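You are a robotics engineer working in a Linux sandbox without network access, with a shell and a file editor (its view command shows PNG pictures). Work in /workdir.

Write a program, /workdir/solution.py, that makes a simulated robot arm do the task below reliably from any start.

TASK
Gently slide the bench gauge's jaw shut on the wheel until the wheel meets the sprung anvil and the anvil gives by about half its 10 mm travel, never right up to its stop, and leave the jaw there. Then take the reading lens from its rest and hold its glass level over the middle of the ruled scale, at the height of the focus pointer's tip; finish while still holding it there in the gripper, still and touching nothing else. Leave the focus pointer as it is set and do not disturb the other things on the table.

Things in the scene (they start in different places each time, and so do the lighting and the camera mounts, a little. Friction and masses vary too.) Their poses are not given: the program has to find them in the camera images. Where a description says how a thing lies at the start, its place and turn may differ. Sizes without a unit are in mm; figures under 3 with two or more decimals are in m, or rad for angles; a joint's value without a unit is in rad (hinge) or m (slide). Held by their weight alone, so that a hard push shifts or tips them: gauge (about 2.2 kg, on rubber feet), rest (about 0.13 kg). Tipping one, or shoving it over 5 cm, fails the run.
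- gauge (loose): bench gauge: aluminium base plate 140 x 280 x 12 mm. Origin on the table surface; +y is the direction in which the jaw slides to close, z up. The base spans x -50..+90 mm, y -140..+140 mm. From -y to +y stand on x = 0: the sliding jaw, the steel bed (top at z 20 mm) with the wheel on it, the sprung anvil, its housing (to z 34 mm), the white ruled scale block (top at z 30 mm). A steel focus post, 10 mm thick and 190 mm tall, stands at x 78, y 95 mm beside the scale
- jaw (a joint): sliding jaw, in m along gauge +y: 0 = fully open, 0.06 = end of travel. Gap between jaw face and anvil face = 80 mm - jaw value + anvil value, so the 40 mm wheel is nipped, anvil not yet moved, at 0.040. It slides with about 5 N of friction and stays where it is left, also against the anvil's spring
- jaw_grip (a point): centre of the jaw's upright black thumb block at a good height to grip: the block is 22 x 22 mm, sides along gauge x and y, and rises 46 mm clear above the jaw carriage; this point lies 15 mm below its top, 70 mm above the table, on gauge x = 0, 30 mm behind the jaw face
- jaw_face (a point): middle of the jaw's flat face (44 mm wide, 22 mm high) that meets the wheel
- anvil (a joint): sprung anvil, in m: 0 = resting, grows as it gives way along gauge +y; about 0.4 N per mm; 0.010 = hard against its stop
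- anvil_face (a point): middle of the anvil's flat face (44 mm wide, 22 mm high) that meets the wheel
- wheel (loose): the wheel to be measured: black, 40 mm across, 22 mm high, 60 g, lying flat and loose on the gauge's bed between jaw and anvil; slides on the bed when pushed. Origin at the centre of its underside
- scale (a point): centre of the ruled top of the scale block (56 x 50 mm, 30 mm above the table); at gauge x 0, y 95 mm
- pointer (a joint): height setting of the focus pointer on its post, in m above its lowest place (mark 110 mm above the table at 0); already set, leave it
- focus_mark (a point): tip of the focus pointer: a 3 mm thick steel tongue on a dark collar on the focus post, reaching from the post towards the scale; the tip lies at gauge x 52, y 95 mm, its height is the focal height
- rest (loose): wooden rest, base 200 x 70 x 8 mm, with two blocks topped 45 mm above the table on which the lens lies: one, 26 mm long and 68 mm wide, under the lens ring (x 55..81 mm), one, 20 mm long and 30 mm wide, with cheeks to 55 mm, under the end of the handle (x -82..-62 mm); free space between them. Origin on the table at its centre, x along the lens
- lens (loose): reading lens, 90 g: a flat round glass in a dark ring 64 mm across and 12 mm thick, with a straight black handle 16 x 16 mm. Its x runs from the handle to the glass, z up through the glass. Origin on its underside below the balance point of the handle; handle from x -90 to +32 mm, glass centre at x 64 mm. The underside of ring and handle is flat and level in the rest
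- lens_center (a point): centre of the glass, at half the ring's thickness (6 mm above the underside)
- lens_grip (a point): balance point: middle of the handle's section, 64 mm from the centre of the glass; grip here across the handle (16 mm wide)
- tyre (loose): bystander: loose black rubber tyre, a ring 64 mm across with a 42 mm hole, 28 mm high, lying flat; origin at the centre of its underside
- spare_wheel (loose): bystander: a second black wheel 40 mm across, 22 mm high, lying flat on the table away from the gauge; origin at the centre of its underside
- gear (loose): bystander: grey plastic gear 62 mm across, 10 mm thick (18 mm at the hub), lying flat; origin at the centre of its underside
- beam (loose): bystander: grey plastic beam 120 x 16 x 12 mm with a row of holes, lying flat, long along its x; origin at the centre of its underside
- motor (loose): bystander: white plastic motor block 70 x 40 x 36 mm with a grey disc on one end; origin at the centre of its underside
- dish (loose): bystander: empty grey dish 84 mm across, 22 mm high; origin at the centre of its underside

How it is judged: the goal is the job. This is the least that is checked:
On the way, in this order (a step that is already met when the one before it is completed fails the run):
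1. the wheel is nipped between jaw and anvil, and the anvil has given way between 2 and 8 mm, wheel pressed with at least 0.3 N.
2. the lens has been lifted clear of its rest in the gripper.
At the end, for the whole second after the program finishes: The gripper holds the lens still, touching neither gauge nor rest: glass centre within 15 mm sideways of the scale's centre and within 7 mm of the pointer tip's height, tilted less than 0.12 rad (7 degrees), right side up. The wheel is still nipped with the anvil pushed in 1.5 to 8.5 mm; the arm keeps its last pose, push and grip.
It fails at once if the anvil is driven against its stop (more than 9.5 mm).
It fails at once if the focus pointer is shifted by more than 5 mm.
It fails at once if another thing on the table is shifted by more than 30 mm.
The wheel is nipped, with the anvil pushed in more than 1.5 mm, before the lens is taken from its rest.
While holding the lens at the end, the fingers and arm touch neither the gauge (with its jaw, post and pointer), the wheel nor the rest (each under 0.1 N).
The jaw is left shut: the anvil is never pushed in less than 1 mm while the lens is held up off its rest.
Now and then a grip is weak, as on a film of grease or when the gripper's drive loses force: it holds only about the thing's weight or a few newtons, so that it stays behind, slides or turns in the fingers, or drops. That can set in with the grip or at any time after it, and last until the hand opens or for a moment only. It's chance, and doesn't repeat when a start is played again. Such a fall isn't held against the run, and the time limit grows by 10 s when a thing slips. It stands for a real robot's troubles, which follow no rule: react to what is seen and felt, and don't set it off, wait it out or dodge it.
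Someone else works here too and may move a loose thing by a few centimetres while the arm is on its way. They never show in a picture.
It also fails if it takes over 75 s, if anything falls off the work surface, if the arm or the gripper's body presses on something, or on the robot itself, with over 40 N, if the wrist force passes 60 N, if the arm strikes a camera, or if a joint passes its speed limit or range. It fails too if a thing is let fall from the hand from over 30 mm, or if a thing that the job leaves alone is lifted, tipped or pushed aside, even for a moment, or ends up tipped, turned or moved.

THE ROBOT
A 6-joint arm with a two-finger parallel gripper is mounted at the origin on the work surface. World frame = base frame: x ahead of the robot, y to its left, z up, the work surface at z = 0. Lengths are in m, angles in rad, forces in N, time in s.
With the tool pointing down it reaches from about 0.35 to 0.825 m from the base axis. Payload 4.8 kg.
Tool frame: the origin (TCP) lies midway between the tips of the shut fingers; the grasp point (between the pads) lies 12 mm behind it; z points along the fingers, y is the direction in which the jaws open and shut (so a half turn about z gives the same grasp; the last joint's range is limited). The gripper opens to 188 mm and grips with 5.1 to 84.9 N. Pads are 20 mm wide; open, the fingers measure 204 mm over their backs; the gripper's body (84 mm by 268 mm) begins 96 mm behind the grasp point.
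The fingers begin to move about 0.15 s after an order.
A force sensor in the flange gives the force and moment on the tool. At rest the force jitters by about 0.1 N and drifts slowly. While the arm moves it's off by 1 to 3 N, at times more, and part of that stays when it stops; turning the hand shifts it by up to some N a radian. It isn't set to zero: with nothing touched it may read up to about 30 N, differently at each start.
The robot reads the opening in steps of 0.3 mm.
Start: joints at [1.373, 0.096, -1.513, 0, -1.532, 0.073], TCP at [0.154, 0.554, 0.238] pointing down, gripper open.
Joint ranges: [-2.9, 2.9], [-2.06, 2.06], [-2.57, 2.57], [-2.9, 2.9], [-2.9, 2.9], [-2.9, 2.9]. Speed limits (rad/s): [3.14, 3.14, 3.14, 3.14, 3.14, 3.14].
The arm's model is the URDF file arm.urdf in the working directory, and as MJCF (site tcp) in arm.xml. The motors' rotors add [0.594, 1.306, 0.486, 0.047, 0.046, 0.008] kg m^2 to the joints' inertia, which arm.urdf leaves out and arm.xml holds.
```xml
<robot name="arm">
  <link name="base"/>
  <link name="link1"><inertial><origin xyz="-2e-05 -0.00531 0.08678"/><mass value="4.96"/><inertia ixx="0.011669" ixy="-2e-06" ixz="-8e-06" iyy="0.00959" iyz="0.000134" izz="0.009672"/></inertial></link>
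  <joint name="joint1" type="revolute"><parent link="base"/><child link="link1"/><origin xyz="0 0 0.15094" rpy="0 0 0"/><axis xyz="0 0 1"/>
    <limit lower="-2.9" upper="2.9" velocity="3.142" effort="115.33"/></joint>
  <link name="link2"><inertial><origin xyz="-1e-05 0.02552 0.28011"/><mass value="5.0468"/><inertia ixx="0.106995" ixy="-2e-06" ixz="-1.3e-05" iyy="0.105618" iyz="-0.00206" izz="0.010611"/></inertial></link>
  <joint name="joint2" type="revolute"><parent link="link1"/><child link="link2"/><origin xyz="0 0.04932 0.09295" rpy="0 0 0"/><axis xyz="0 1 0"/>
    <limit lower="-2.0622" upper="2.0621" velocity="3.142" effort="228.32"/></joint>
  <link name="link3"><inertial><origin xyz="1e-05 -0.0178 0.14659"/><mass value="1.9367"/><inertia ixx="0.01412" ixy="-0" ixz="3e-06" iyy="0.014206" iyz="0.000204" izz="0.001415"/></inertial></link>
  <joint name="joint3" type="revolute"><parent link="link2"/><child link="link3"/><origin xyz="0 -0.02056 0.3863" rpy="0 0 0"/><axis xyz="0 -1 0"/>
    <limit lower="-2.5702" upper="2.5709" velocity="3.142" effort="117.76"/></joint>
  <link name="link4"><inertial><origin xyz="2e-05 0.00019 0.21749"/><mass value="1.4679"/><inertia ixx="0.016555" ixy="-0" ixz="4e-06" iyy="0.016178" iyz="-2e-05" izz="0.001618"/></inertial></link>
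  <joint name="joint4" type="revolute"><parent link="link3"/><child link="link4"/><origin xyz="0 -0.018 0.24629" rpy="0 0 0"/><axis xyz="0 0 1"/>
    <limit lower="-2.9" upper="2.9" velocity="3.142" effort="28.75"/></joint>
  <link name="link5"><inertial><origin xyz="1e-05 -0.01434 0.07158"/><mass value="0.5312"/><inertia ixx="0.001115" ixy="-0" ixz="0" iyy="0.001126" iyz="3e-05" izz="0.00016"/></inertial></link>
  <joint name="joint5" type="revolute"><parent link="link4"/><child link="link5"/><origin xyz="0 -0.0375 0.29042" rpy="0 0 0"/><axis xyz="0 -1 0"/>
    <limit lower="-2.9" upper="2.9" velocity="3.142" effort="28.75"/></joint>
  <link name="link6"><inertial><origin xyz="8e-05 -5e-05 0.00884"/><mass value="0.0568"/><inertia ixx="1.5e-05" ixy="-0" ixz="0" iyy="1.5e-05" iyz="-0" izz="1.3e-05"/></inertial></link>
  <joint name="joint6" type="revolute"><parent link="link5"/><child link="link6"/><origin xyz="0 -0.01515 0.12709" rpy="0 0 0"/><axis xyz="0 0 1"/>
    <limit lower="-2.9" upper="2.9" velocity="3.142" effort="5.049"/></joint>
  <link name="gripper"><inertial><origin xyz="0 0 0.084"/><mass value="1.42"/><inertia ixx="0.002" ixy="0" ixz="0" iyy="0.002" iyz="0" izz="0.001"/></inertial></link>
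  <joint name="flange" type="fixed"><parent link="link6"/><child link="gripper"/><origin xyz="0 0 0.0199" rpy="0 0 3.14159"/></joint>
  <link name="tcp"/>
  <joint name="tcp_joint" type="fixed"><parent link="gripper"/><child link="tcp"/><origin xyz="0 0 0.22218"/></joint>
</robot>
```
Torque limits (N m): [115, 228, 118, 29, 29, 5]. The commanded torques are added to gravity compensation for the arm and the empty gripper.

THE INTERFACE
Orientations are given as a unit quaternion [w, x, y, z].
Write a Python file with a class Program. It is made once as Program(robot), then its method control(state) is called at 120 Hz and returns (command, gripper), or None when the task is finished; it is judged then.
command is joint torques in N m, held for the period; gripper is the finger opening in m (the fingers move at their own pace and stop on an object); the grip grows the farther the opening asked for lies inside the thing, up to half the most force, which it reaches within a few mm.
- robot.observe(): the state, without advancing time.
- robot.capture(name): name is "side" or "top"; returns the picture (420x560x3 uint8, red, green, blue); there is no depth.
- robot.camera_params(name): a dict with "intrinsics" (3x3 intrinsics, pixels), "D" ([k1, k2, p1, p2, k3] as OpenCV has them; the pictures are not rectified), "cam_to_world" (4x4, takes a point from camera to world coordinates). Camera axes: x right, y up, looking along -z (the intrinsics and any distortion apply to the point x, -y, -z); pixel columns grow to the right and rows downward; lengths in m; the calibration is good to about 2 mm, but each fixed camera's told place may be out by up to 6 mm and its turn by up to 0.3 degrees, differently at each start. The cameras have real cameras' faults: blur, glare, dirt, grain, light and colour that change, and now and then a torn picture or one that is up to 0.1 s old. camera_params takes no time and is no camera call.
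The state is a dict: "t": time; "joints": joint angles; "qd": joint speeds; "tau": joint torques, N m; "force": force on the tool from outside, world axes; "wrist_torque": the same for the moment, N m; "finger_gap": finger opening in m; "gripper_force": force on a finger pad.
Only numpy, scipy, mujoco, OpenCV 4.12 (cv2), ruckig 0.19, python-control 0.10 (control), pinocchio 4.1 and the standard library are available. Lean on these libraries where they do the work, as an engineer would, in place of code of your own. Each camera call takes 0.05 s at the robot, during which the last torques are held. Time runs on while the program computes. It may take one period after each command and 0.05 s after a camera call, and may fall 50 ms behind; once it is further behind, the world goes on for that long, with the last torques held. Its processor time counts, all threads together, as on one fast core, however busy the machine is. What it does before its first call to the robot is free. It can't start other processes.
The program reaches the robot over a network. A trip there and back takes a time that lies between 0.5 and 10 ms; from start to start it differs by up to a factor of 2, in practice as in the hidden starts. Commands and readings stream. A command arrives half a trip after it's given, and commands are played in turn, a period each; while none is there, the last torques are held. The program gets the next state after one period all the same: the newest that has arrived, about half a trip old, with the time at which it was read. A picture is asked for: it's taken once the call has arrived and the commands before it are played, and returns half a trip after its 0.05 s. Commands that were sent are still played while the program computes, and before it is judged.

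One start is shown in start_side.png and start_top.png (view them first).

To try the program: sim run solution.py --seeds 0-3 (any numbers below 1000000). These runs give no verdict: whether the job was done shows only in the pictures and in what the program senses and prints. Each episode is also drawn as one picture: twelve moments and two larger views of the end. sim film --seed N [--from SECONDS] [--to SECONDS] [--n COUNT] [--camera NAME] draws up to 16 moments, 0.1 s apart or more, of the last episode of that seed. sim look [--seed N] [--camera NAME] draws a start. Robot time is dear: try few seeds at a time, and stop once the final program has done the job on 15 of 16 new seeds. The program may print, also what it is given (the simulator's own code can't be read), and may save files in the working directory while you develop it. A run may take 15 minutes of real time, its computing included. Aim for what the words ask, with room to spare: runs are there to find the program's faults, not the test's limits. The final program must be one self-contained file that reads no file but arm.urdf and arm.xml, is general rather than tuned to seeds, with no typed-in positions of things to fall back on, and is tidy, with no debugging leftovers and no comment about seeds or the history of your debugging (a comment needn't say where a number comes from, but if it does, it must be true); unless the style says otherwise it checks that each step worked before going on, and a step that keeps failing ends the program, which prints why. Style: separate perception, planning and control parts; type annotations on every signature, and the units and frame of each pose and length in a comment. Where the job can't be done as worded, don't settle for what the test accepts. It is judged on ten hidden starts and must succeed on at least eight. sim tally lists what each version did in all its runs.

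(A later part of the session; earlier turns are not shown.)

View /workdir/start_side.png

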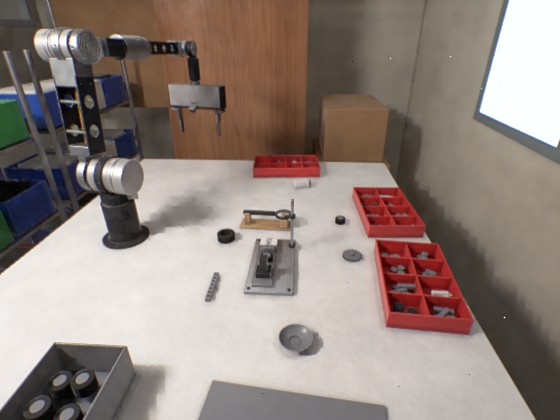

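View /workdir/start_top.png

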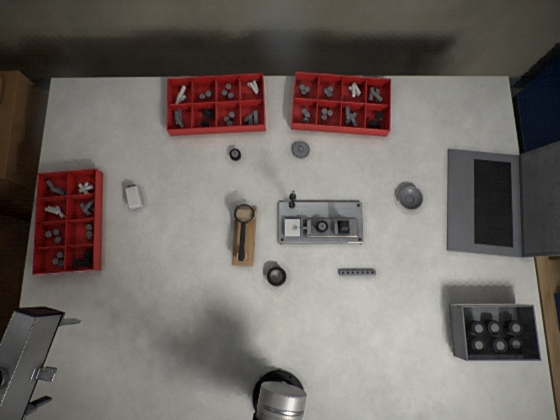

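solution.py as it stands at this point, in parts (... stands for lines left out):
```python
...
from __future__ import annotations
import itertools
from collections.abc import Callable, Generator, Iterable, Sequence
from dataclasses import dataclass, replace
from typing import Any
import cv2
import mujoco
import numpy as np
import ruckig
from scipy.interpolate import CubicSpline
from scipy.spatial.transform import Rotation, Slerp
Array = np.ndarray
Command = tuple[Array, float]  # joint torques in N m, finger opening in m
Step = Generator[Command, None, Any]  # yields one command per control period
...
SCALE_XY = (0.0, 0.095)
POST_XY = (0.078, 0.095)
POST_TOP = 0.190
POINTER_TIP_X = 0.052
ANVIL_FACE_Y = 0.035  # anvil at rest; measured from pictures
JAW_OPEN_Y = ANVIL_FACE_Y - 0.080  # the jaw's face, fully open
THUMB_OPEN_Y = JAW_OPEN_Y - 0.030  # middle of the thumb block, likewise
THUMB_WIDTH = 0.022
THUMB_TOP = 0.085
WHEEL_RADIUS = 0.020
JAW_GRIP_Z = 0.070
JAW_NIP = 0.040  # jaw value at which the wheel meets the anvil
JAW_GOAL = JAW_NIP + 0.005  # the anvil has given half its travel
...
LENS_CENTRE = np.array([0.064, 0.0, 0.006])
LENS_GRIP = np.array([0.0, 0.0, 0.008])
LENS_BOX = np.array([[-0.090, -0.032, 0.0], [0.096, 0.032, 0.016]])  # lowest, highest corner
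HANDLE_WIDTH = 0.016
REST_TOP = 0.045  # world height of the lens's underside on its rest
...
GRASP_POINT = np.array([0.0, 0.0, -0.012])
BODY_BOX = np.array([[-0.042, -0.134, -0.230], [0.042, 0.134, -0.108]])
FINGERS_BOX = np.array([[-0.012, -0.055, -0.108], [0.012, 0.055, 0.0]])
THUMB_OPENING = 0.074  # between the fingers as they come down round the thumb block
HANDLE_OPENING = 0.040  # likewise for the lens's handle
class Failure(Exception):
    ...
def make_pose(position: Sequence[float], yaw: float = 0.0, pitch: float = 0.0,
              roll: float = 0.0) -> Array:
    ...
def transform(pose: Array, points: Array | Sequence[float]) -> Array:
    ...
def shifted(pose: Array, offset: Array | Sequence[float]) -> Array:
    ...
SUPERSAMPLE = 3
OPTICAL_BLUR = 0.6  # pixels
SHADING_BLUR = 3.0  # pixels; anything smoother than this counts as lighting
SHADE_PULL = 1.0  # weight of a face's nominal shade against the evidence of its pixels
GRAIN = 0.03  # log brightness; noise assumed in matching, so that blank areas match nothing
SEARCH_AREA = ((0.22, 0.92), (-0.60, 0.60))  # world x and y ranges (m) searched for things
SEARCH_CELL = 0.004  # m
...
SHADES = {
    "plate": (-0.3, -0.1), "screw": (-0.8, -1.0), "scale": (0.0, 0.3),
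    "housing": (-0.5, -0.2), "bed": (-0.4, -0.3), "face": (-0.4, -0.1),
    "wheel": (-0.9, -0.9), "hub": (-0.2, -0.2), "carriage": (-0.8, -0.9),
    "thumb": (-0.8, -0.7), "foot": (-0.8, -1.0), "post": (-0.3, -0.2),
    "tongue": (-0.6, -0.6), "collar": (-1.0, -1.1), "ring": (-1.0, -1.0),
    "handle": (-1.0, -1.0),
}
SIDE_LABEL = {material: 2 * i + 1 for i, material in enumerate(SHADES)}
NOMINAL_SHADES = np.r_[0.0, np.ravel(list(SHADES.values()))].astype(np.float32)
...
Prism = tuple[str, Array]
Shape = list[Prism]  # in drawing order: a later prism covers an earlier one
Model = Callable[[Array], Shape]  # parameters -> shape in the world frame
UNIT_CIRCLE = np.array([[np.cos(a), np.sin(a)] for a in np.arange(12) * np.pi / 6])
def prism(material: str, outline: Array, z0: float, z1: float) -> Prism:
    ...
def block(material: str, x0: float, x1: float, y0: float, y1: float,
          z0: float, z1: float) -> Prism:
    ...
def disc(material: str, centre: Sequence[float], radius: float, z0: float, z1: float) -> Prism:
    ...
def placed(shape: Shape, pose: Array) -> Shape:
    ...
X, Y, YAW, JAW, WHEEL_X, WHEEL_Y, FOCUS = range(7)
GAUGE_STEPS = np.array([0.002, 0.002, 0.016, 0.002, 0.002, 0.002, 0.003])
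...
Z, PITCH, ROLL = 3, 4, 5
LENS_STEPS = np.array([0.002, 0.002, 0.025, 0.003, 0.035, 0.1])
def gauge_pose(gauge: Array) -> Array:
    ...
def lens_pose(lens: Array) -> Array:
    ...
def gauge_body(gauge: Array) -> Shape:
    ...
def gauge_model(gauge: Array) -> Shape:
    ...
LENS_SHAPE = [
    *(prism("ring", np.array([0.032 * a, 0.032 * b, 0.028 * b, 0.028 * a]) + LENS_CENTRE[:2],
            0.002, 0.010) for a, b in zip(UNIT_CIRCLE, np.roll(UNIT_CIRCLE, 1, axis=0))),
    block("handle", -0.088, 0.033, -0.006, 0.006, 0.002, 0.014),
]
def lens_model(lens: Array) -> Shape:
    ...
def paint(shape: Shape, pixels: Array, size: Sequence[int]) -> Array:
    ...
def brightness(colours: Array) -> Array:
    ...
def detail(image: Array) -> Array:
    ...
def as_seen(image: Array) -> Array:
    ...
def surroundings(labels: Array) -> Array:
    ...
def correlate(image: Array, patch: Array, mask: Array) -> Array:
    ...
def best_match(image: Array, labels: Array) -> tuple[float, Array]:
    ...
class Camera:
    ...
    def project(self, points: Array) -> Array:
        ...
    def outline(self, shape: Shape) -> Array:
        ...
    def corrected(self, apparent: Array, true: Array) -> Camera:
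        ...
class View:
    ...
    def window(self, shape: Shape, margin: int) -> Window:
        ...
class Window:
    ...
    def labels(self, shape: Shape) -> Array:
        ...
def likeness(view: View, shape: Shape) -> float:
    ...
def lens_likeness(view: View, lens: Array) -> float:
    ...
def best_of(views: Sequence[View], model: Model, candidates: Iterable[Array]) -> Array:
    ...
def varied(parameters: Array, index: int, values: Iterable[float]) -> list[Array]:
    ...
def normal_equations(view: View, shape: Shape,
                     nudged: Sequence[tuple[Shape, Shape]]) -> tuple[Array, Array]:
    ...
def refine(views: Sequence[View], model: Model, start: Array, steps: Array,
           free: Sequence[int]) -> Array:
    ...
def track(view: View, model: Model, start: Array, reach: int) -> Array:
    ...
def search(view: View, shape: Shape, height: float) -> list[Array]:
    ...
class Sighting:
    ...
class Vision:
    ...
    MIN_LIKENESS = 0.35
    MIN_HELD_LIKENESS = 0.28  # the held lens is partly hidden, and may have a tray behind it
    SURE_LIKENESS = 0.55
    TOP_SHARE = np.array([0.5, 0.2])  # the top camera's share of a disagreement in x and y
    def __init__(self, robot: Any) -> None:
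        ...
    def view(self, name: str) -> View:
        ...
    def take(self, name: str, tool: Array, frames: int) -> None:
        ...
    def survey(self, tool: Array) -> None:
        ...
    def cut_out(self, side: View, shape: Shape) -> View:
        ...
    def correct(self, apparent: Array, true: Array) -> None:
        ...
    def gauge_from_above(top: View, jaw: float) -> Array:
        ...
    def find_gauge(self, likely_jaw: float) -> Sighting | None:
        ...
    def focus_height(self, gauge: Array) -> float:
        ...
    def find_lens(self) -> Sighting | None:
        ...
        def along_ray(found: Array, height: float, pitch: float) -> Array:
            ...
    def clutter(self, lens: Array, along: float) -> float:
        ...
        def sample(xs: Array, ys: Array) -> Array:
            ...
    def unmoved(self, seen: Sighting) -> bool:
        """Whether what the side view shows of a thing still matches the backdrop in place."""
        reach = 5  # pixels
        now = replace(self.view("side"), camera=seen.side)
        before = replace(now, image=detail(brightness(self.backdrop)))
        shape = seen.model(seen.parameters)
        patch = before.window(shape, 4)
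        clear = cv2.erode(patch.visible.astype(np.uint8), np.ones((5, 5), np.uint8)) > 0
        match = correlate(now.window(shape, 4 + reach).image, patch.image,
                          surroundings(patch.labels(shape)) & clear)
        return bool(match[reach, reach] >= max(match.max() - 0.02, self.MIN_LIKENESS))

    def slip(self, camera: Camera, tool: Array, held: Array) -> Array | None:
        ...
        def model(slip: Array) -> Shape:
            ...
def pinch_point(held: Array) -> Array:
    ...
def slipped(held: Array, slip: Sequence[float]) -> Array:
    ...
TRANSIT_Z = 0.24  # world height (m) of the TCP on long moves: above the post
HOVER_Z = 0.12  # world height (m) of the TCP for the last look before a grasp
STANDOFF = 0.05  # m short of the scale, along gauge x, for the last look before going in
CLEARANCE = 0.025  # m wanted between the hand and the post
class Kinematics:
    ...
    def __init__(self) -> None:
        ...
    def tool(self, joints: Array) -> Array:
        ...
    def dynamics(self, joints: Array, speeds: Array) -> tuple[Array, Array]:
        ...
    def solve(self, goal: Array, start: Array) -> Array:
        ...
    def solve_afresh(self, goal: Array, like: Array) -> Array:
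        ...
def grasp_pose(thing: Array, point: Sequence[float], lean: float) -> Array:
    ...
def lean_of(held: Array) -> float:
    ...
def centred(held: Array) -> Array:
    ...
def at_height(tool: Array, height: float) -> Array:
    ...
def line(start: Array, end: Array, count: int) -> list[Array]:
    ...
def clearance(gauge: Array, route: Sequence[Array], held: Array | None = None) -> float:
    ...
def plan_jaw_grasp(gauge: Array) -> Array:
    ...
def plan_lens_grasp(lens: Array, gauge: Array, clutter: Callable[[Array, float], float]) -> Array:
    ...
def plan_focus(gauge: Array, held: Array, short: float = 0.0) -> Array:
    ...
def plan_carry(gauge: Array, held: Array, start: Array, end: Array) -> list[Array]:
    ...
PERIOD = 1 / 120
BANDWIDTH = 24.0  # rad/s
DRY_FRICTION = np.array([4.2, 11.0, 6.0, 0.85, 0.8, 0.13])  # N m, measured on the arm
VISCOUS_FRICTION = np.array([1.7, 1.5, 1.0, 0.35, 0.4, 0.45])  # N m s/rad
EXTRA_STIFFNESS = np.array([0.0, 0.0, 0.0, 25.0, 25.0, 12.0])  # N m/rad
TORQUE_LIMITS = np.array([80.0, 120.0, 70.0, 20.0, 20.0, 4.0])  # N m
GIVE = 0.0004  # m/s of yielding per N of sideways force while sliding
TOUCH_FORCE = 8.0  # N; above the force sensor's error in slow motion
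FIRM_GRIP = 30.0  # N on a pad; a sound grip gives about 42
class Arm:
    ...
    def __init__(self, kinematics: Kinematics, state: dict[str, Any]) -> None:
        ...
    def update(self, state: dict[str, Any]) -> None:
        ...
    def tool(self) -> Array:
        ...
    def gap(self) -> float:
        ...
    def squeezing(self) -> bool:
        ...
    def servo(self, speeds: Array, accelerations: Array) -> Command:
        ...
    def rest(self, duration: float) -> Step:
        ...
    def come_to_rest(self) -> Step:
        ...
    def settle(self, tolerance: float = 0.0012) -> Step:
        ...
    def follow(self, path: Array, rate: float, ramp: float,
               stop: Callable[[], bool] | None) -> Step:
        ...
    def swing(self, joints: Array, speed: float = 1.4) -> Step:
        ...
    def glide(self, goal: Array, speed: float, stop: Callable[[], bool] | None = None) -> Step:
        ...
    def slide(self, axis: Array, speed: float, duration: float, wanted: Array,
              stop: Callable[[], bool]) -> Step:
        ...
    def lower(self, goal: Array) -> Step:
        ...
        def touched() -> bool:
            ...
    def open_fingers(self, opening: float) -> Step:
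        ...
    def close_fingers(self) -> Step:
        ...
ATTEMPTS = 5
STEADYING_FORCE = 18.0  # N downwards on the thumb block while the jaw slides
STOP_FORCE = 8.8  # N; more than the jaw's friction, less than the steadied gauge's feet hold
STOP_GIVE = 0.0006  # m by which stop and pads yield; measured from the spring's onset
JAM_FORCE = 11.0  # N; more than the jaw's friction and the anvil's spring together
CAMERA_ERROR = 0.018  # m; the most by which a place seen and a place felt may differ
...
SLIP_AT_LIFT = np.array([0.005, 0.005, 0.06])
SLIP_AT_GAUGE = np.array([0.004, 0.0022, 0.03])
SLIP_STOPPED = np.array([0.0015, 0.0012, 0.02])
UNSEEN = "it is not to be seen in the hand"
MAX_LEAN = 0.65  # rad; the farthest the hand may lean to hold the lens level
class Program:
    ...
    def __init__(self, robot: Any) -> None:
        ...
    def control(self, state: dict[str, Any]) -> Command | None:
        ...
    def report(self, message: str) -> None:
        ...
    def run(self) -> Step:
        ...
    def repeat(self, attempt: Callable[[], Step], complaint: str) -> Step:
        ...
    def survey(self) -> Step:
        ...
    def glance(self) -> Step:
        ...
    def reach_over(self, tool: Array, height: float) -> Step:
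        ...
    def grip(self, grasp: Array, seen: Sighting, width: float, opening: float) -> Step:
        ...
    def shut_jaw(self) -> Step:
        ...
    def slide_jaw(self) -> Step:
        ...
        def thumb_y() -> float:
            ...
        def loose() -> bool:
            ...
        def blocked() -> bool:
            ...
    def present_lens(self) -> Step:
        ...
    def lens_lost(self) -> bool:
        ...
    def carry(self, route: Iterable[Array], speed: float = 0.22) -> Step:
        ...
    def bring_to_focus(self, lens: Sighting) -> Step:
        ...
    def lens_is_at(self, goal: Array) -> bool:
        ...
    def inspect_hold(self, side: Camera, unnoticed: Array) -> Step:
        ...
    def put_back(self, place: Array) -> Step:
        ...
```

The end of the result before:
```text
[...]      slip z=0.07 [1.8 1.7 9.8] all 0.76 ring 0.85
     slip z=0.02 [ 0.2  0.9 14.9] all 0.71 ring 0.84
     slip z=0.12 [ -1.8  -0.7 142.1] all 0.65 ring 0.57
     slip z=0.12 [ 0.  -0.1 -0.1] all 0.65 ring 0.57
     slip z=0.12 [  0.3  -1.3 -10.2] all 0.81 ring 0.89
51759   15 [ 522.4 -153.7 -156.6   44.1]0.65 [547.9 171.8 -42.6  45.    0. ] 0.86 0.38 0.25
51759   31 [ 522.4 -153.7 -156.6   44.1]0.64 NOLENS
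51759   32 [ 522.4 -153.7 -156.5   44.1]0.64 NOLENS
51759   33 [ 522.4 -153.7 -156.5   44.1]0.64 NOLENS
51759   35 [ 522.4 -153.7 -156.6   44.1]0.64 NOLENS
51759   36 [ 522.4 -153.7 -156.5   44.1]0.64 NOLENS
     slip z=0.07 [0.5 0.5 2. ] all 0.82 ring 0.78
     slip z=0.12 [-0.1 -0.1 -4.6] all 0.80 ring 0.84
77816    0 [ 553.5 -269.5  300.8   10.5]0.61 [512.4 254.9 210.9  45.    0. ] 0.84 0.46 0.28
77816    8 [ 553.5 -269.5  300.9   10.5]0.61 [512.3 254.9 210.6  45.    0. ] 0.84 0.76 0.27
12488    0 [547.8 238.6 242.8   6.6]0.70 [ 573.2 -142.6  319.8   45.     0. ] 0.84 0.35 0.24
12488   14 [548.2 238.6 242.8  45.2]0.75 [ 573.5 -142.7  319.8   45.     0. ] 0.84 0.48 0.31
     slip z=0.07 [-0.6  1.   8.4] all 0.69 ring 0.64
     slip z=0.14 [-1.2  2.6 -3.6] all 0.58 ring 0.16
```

```bash
cd /workdir; sed -i 's/max(match.max() - 0.02, self.MIN_LIKENESS)/max(match.max() - 0.02, self.SURE_LIKENESS)/' solution.py; awk 'length>100{print FNR}' solution.py; sim run solution.py --seeds 2003,2005 | grep -Ev 'printed|drawn'; sim run solution.py --seeds 3000-3007 | grep -Ev 'printed|drawn'
```

```text
seed 2003: ran (30.0 s, 1.18 s of it while the program computed)
  peaks (forces smoothed over 0.04 s; joint_speed as a share of its limit): {'wrist_N': 20.49, 'joint_speed': 0.45}
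     16.9 s  jaw shut; by the pictures the anvil has given 3.0 mm
     28.7 s  holding the lens at focus, 114 mm above the table
seed 2005: ran (29.53 s, 1.19 s of it while the program computed)
  peaks (forces smoothed over 0.04 s; joint_speed as a share of its limit): {'wrist_N': 20.98, 'joint_speed': 0.45}
     15.2 s  jaw shut; by the pictures the anvil has given 5.4 mm
     26.1 s  the lens lies 3.1 mm higher and -0.01 rad more nose-down in the hand than expected
     28.2 s  holding the lens at focus, 150 mm above the table
2 run
seed 3000: ran (28.66 s, 1.33 s of it while the program computed)
  peaks (forces smoothed over 0.04 s; joint_speed as a share of its limit): {'wrist_N': 21.59, 'joint_speed': 0.46}
     16.4 s  jaw shut; by the pictures the anvil has given 4.1 mm
     27.4 s  holding the lens at focus, 127 mm above the table
seed 3001: ran (30.82 s, 1.97 s of it while the program computed)
  peaks (forces smoothed over 0.04 s; joint_speed as a share of its limit): {'wrist_N': 22.75, 'joint_speed': 0.45}
     17.1 s  jaw shut; by the pictures the anvil has given 4.8 mm
     29.5 s  holding the lens at focus, 133 mm above the table
seed 3002: ran (29.85 s, 1.57 s of it while the program computed)
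  peaks (forces smoothed over 0.04 s; joint_speed as a share of its limit): {'wrist_N': 20.82, 'joint_speed': 0.47}
     17.4 s  jaw shut; by the pictures the anvil has given 4.3 mm
     28.6 s  holding the lens at focus, 125 mm above the table
seed 3003: ran (30.67 s, 2.49 s of it while the program computed)
  peaks (forces smoothed over 0.04 s; joint_speed as a share of its limit): {'wrist_N': 20.54, 'joint_speed': 0.47}
     17.4 s  jaw shut; by the pictures the anvil has given 5.6 mm
     29.4 s  holding the lens at focus, 118 mm above the table
seed 3004: ran (30.02 s, 1.25 s of it while the program computed)
  peaks (forces smoothed over 0.04 s; joint_speed as a share of its limit): {'wrist_N': 22.19, 'joint_speed': 0.45}
     16.1 s  jaw shut; by the pictures the anvil has given 5.0 mm
     28.7 s  holding the lens at focus, 157 mm above the table
seed 3005: ran (29.92 s, 1.52 s of it while the program computed)
  peaks (forces smoothed over 0.04 s; joint_speed as a share of its limit): {'wrist_N': 18.3, 'joint_speed': 0.46}
     17.1 s  jaw shut; by the pictures the anvil has given 4.3 mm
     26.5 s  the lens lies 2.7 mm higher and 0.01 rad more nose-down in the hand than expected
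     28.6 s  holding the lens at focus, 114 mm above the table
seed 3006: ran (29.85 s, 1.18 s of it while the program computed)
  peaks (forces smoothed over 0.04 s; joint_speed as a share of its limit): {'wrist_N': 20.27, 'joint_speed': 0.47}
     16.8 s  jaw shut; by the pictures the anvil has given 4.8 mm
     22.8 s  the grip is weak
     28.6 s  holding the lens at focus, 137 mm above the table
seed 3007: ran (29.97 s, 1.55 s of it while the program computed)
  peaks (forces smoothed over 0.04 s; joint_speed as a share of its limit): {'wrist_N': 22.48, 'joint_speed': 0.45}
     16.9 s  jaw shut; by the pictures the anvil has given 4.1 mm
     28.7 s  holding the lens at focus, 125 mm above the table
8 run
```

```bash
cd /workdir; sim run solution.py --seeds 3008-3015 | grep -Ev 'printed|drawn'; python - <<'E'
import cv2,glob,numpy as np
T=[];U=[]
for s in range(3000,3016):
    im=cv2.imread(sorted(glob.glob(f'pics/film_*_{s}.png'))[-1])
    a=cv2.resize(im[790:1050,740:1030],None,fx=1.6,fy=1.6,interpolation=2);cv2.putText(a,str(s),(5,20),0,.7,(0,255,0),2);T.append(a)
    U.append(cv2.resize(im[800:1030,130:470],None,fx=1.4,fy=1.4,interpolation=2))
for n,X in(('a',T),('b',U)): cv2.imwrite(f'/tmp/{n}.png',np.vstack([np.hstack(X[i:i+4]) for i in range(0,16,4)]))
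E
sim tally solution.py
```

View /tmp/a.png

View /tmp/b.png

```text
seed 3008: ran (28.75 s, 1.22 s of it while the program computed)
  peaks (forces smoothed over 0.04 s; joint_speed as a share of its limit): {'wrist_N': 18.76, 'joint_speed': 0.45}
     15.1 s  jaw shut; by the pictures the anvil has given 5.5 mm
     27.4 s  holding the lens at focus, 117 mm above the table
seed 3009: ran (31.01 s, 1.19 s of it while the program computed)
  peaks (forces smoothed over 0.04 s; joint_speed as a share of its limit): {'wrist_N': 21.4, 'joint_speed': 0.47}
     16.2 s  jaw shut; by the pictures the anvil has given 5.9 mm
     27.5 s  the lens lies 3.5 mm higher and -0.00 rad more nose-down in the hand than expected
     29.7 s  holding the lens at focus, 125 mm above the table
seed 3010: ran (30.07 s, 1.42 s of it while the program computed)
  peaks (forces smoothed over 0.04 s; joint_speed as a share of its limit): {'wrist_N': 21.67, 'joint_speed': 0.46}
     17.4 s  jaw shut; by the pictures the anvil has given 4.1 mm
     28.8 s  holding the lens at focus, 114 mm above the table
seed 3011: ran (28.85 s, 0.98 s of it while the program computed)
  peaks (forces smoothed over 0.04 s; joint_speed as a share of its limit): {'wrist_N': 21.15, 'joint_speed': 0.45}
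     15.4 s  jaw shut; by the pictures the anvil has given 4.8 mm
     27.6 s  holding the lens at focus, 154 mm above the table
seed 3012: ran (28.55 s, 1.22 s of it while the program computed)
  peaks (forces smoothed over 0.04 s; joint_speed as a share of its limit): {'wrist_N': 20.08, 'joint_speed': 0.46}
     16.4 s  jaw shut; by the pictures the anvil has given 4.4 mm
     27.2 s  holding the lens at focus, 147 mm above the table
seed 3013: ran (27.93 s, 1.15 s of it while the program computed)
  peaks (forces smoothed over 0.04 s; joint_speed as a share of its limit): {'wrist_N': 20.86, 'joint_speed': 0.46}
     16.0 s  jaw shut; by the pictures the anvil has given 3.8 mm
     26.6 s  holding the lens at focus, 144 mm above the table
seed 3014: ran (28.24 s, 1.58 s of it while the program computed)
  peaks (forces smoothed over 0.04 s; joint_speed as a share of its limit): {'wrist_N': 24.82, 'joint_speed': 0.46}
     15.7 s  jaw shut; by the pictures the anvil has given 4.3 mm
     26.9 s  holding the lens at focus, 132 mm above the table
seed 3015: ran (30.39 s, 1.0 s of it while the program computed)
  peaks (forces smoothed over 0.04 s; joint_speed as a share of its limit): {'wrist_N': 22.68, 'joint_speed': 0.45}
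     16.3 s  jaw shut; by the pictures the anvil has given 4.0 mm
     22.3 s  the grip is weak
     29.1 s  holding the lens at focus, 138 mm above the table
8 run
versions 1-10: 40 runs
version 11, dev/injected.py: 2 runs, on seeds 3,8; peak wrist force 22 N, highest fall 84 mm, largest shift of a thing to be left alone 17 mm
version 12, dev/injected.py: 2 runs, on seeds 7,9; peak wrist force 22 N, highest fall 72 mm, largest shift of a thing to be left alone 312 mm
version 13, dev/logged.py: 8 runs, on seeds 100-107; peak wrist force 25 N, highest fall 0 mm, largest shift of a thing to be left alone 0 mm
version 14, dev/injected.py: 1 runs, on seeds 110; peak wrist force 20 N, highest fall 0 mm, largest shift of a thing to be left alone 0 mm
version 15, dev/injected.py: 1 runs, on seeds 111; peak wrist force 20 N, highest fall 0 mm, largest shift of a thing to be left alone 0 mm
version 16, dev/injected.py: 1 runs, on seeds 112; peak wrist force 24 N, highest fall 0 mm, largest shift of a thing to be left alone 0 mm
version 17, dev/injected.py: 1 runs, on seeds 3; peak wrist force 22 N, highest fall 84 mm, largest shift of a thing to be left alone 4 mm
version 18, dev/injected.py: 1 runs, on seeds 7; peak wrist force 21 N, highest fall 55 mm, largest shift of a thing to be left alone 2 mm
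version 19, solution.py: 16 runs, on seeds 2000-2015; peak wrist force 23 N, highest fall 0 mm, largest shift of a thing to be left alone 0 mm
version 20, dev/logged.py: 1 runs, on seeds 2003; peak wrist force 8 N, highest fall 0 mm, largest shift of a thing to be left alone 0 mm
version 21, dev/logged.py: 1 runs, on seeds 2005; peak wrist force 22 N, highest fall 0 mm, largest shift of a thing to be left alone 0 mm
version 22, solution.py as it stands: 18 runs, on seeds 2003,2005,3000-3015; peak wrist force 25 N, highest fall 0 mm, largest shift of a thing to be left alone 0 mm
```

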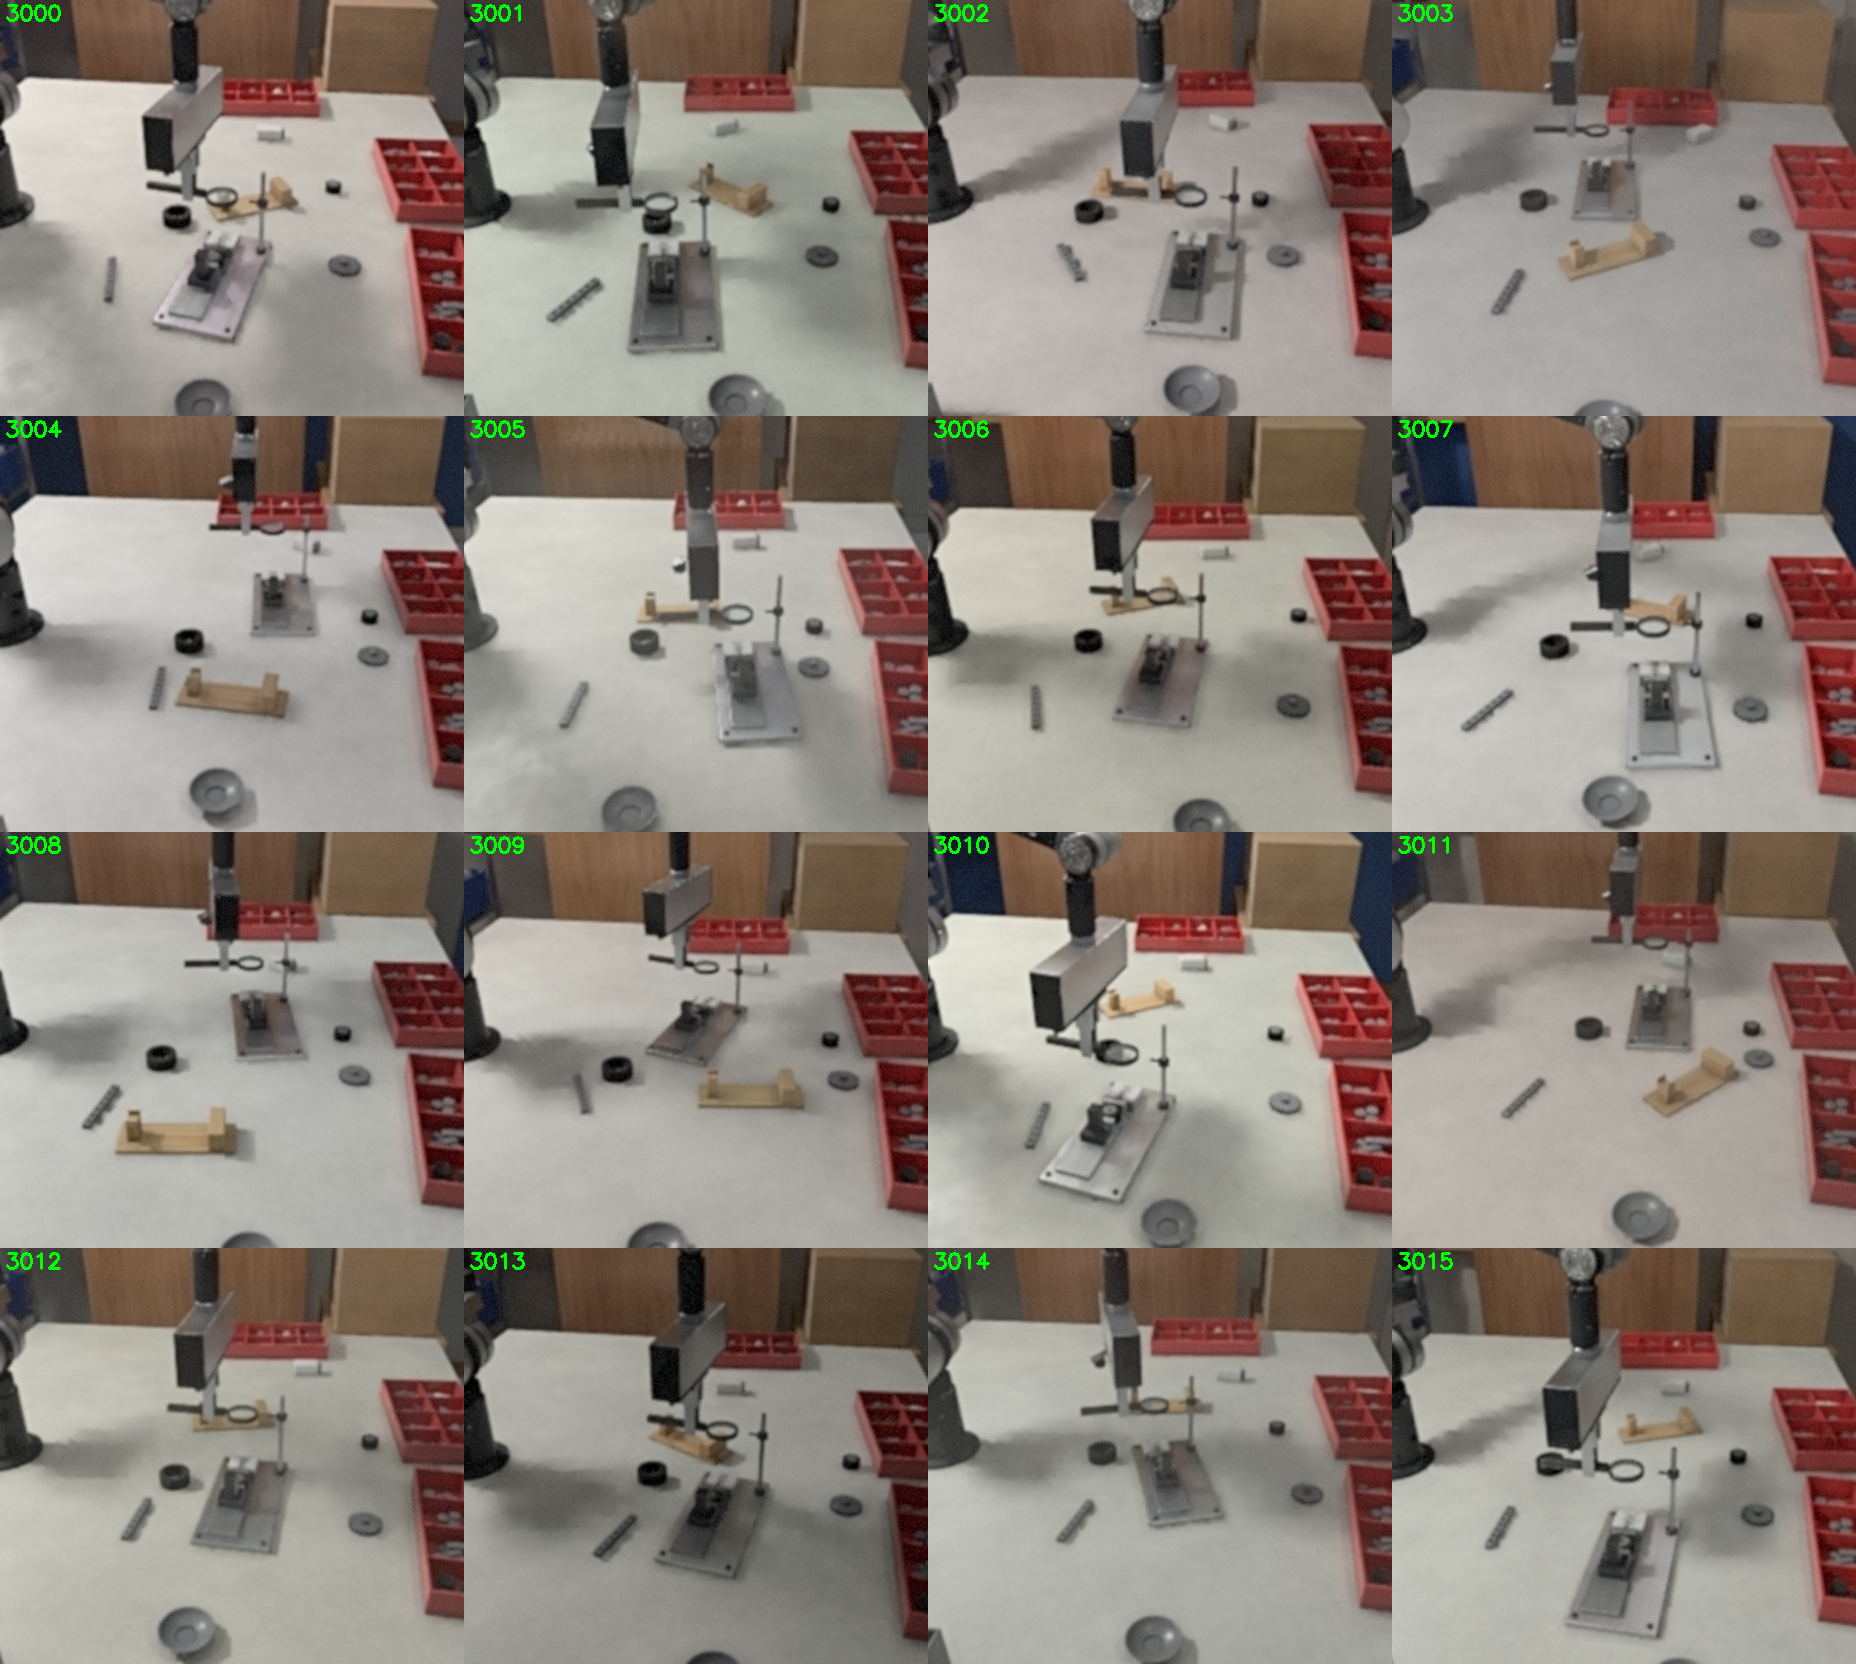

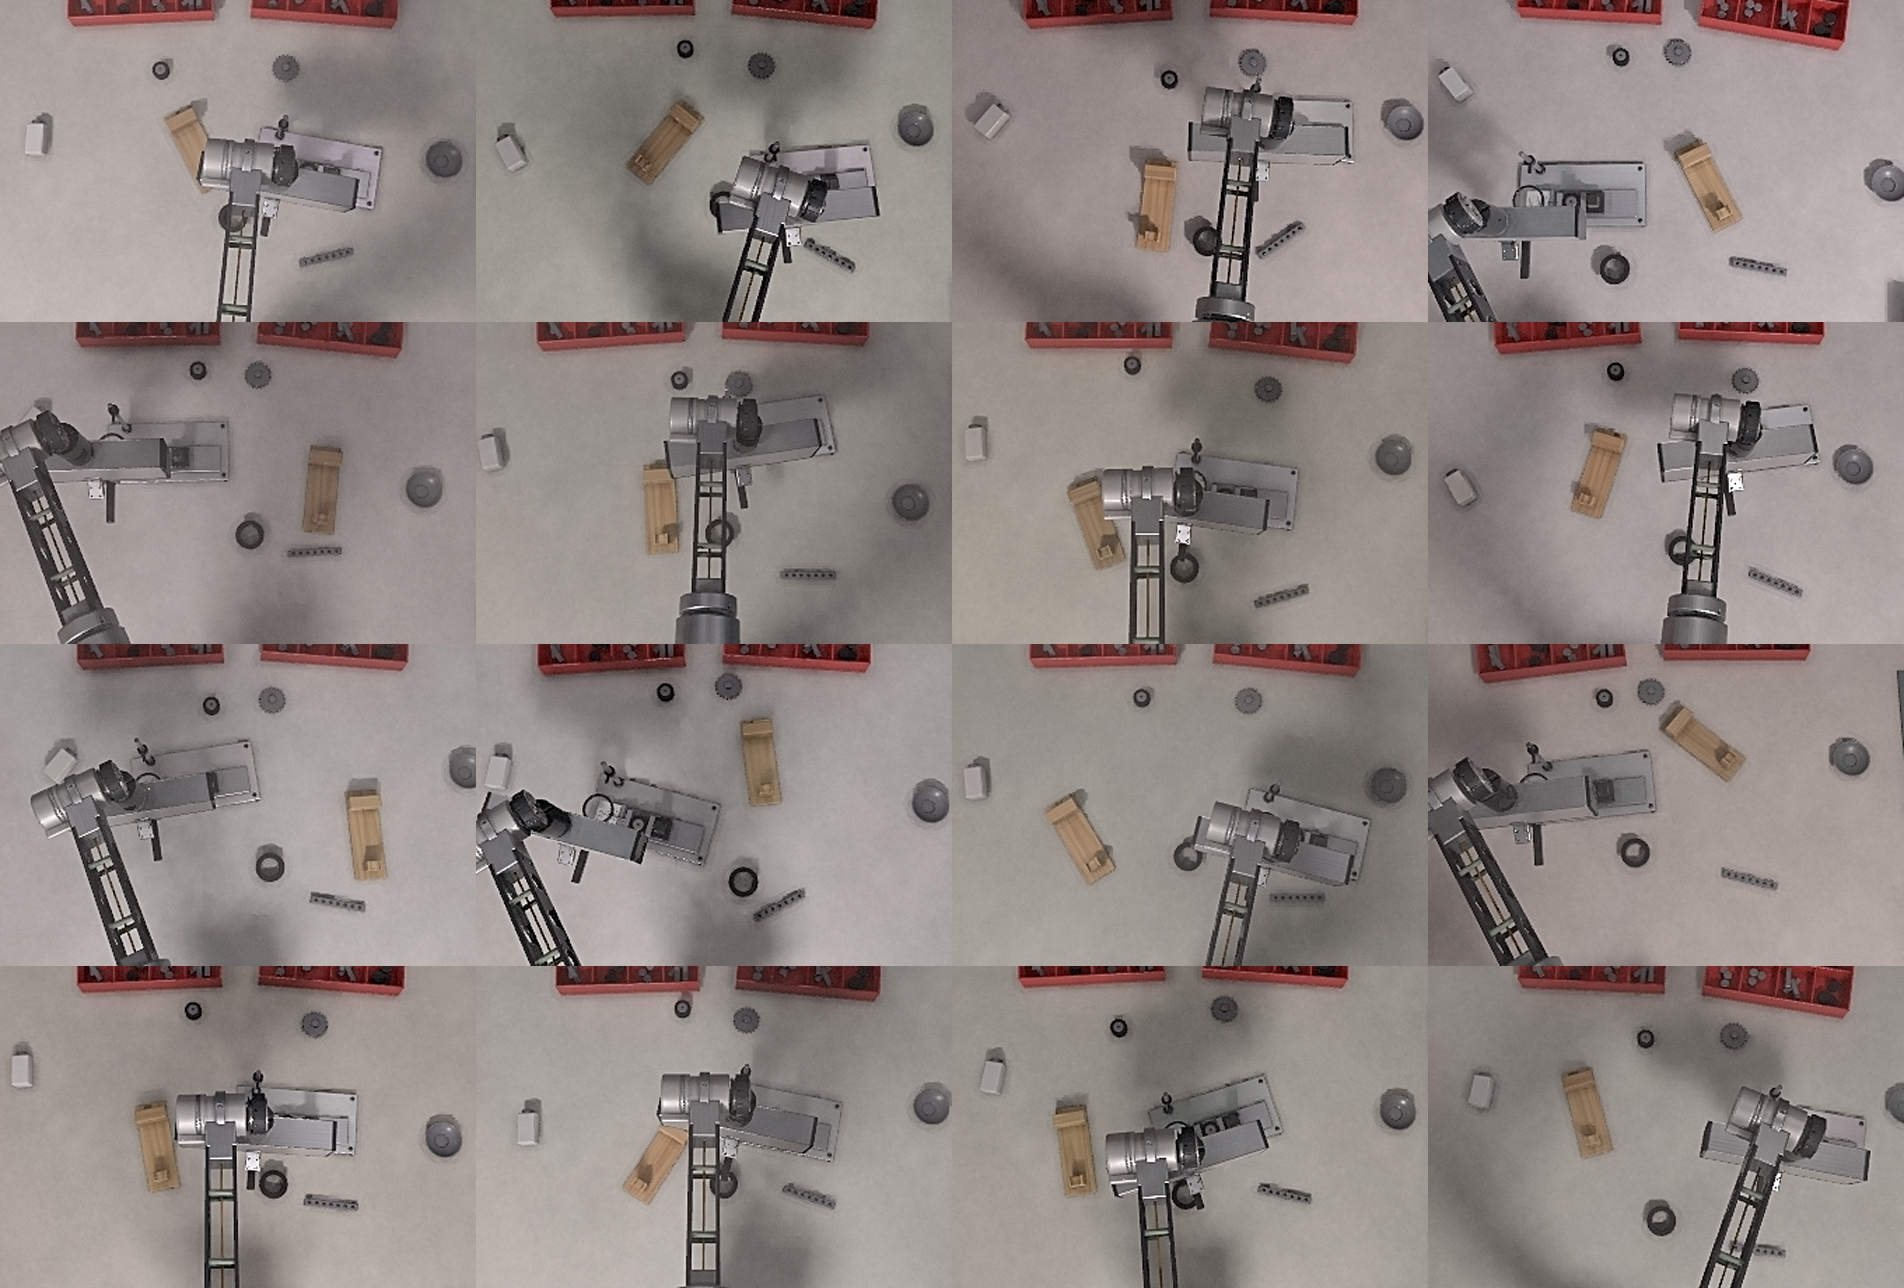

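```bash
cd /workdir; grep -nEi 'DBG|seed|pickle|open\(' solution.py; python - <<'E'
import ast,re
s=open('solution.py').read();t=ast.parse(s)
for n in ast.walk(t):
    if isinstance(n,ast.FunctionDef) and (n.returns is None or any(a.annotation is None and a.arg!='self' for a in n.args.args)): print('unannotated',n.name)
names={n.name for n in ast.walk(t) if isinstance(n,ast.FunctionDef)}|set(re.findall(r'^([A-Z_]+) =',s,re.M))
print('unused:',[n for n in names if len(re.findall(r'\b'+n+r'\b',s))<2])
E
sim tally solution.py | tail -1
```

```text
unused: []
version 22, solution.py as it stands: 18 runs, on seeds 2003,2005,3000-3015; peak wrist force 25 N, highest fall 0 mm, largest shift of a thing to be left alone 0 mm
```

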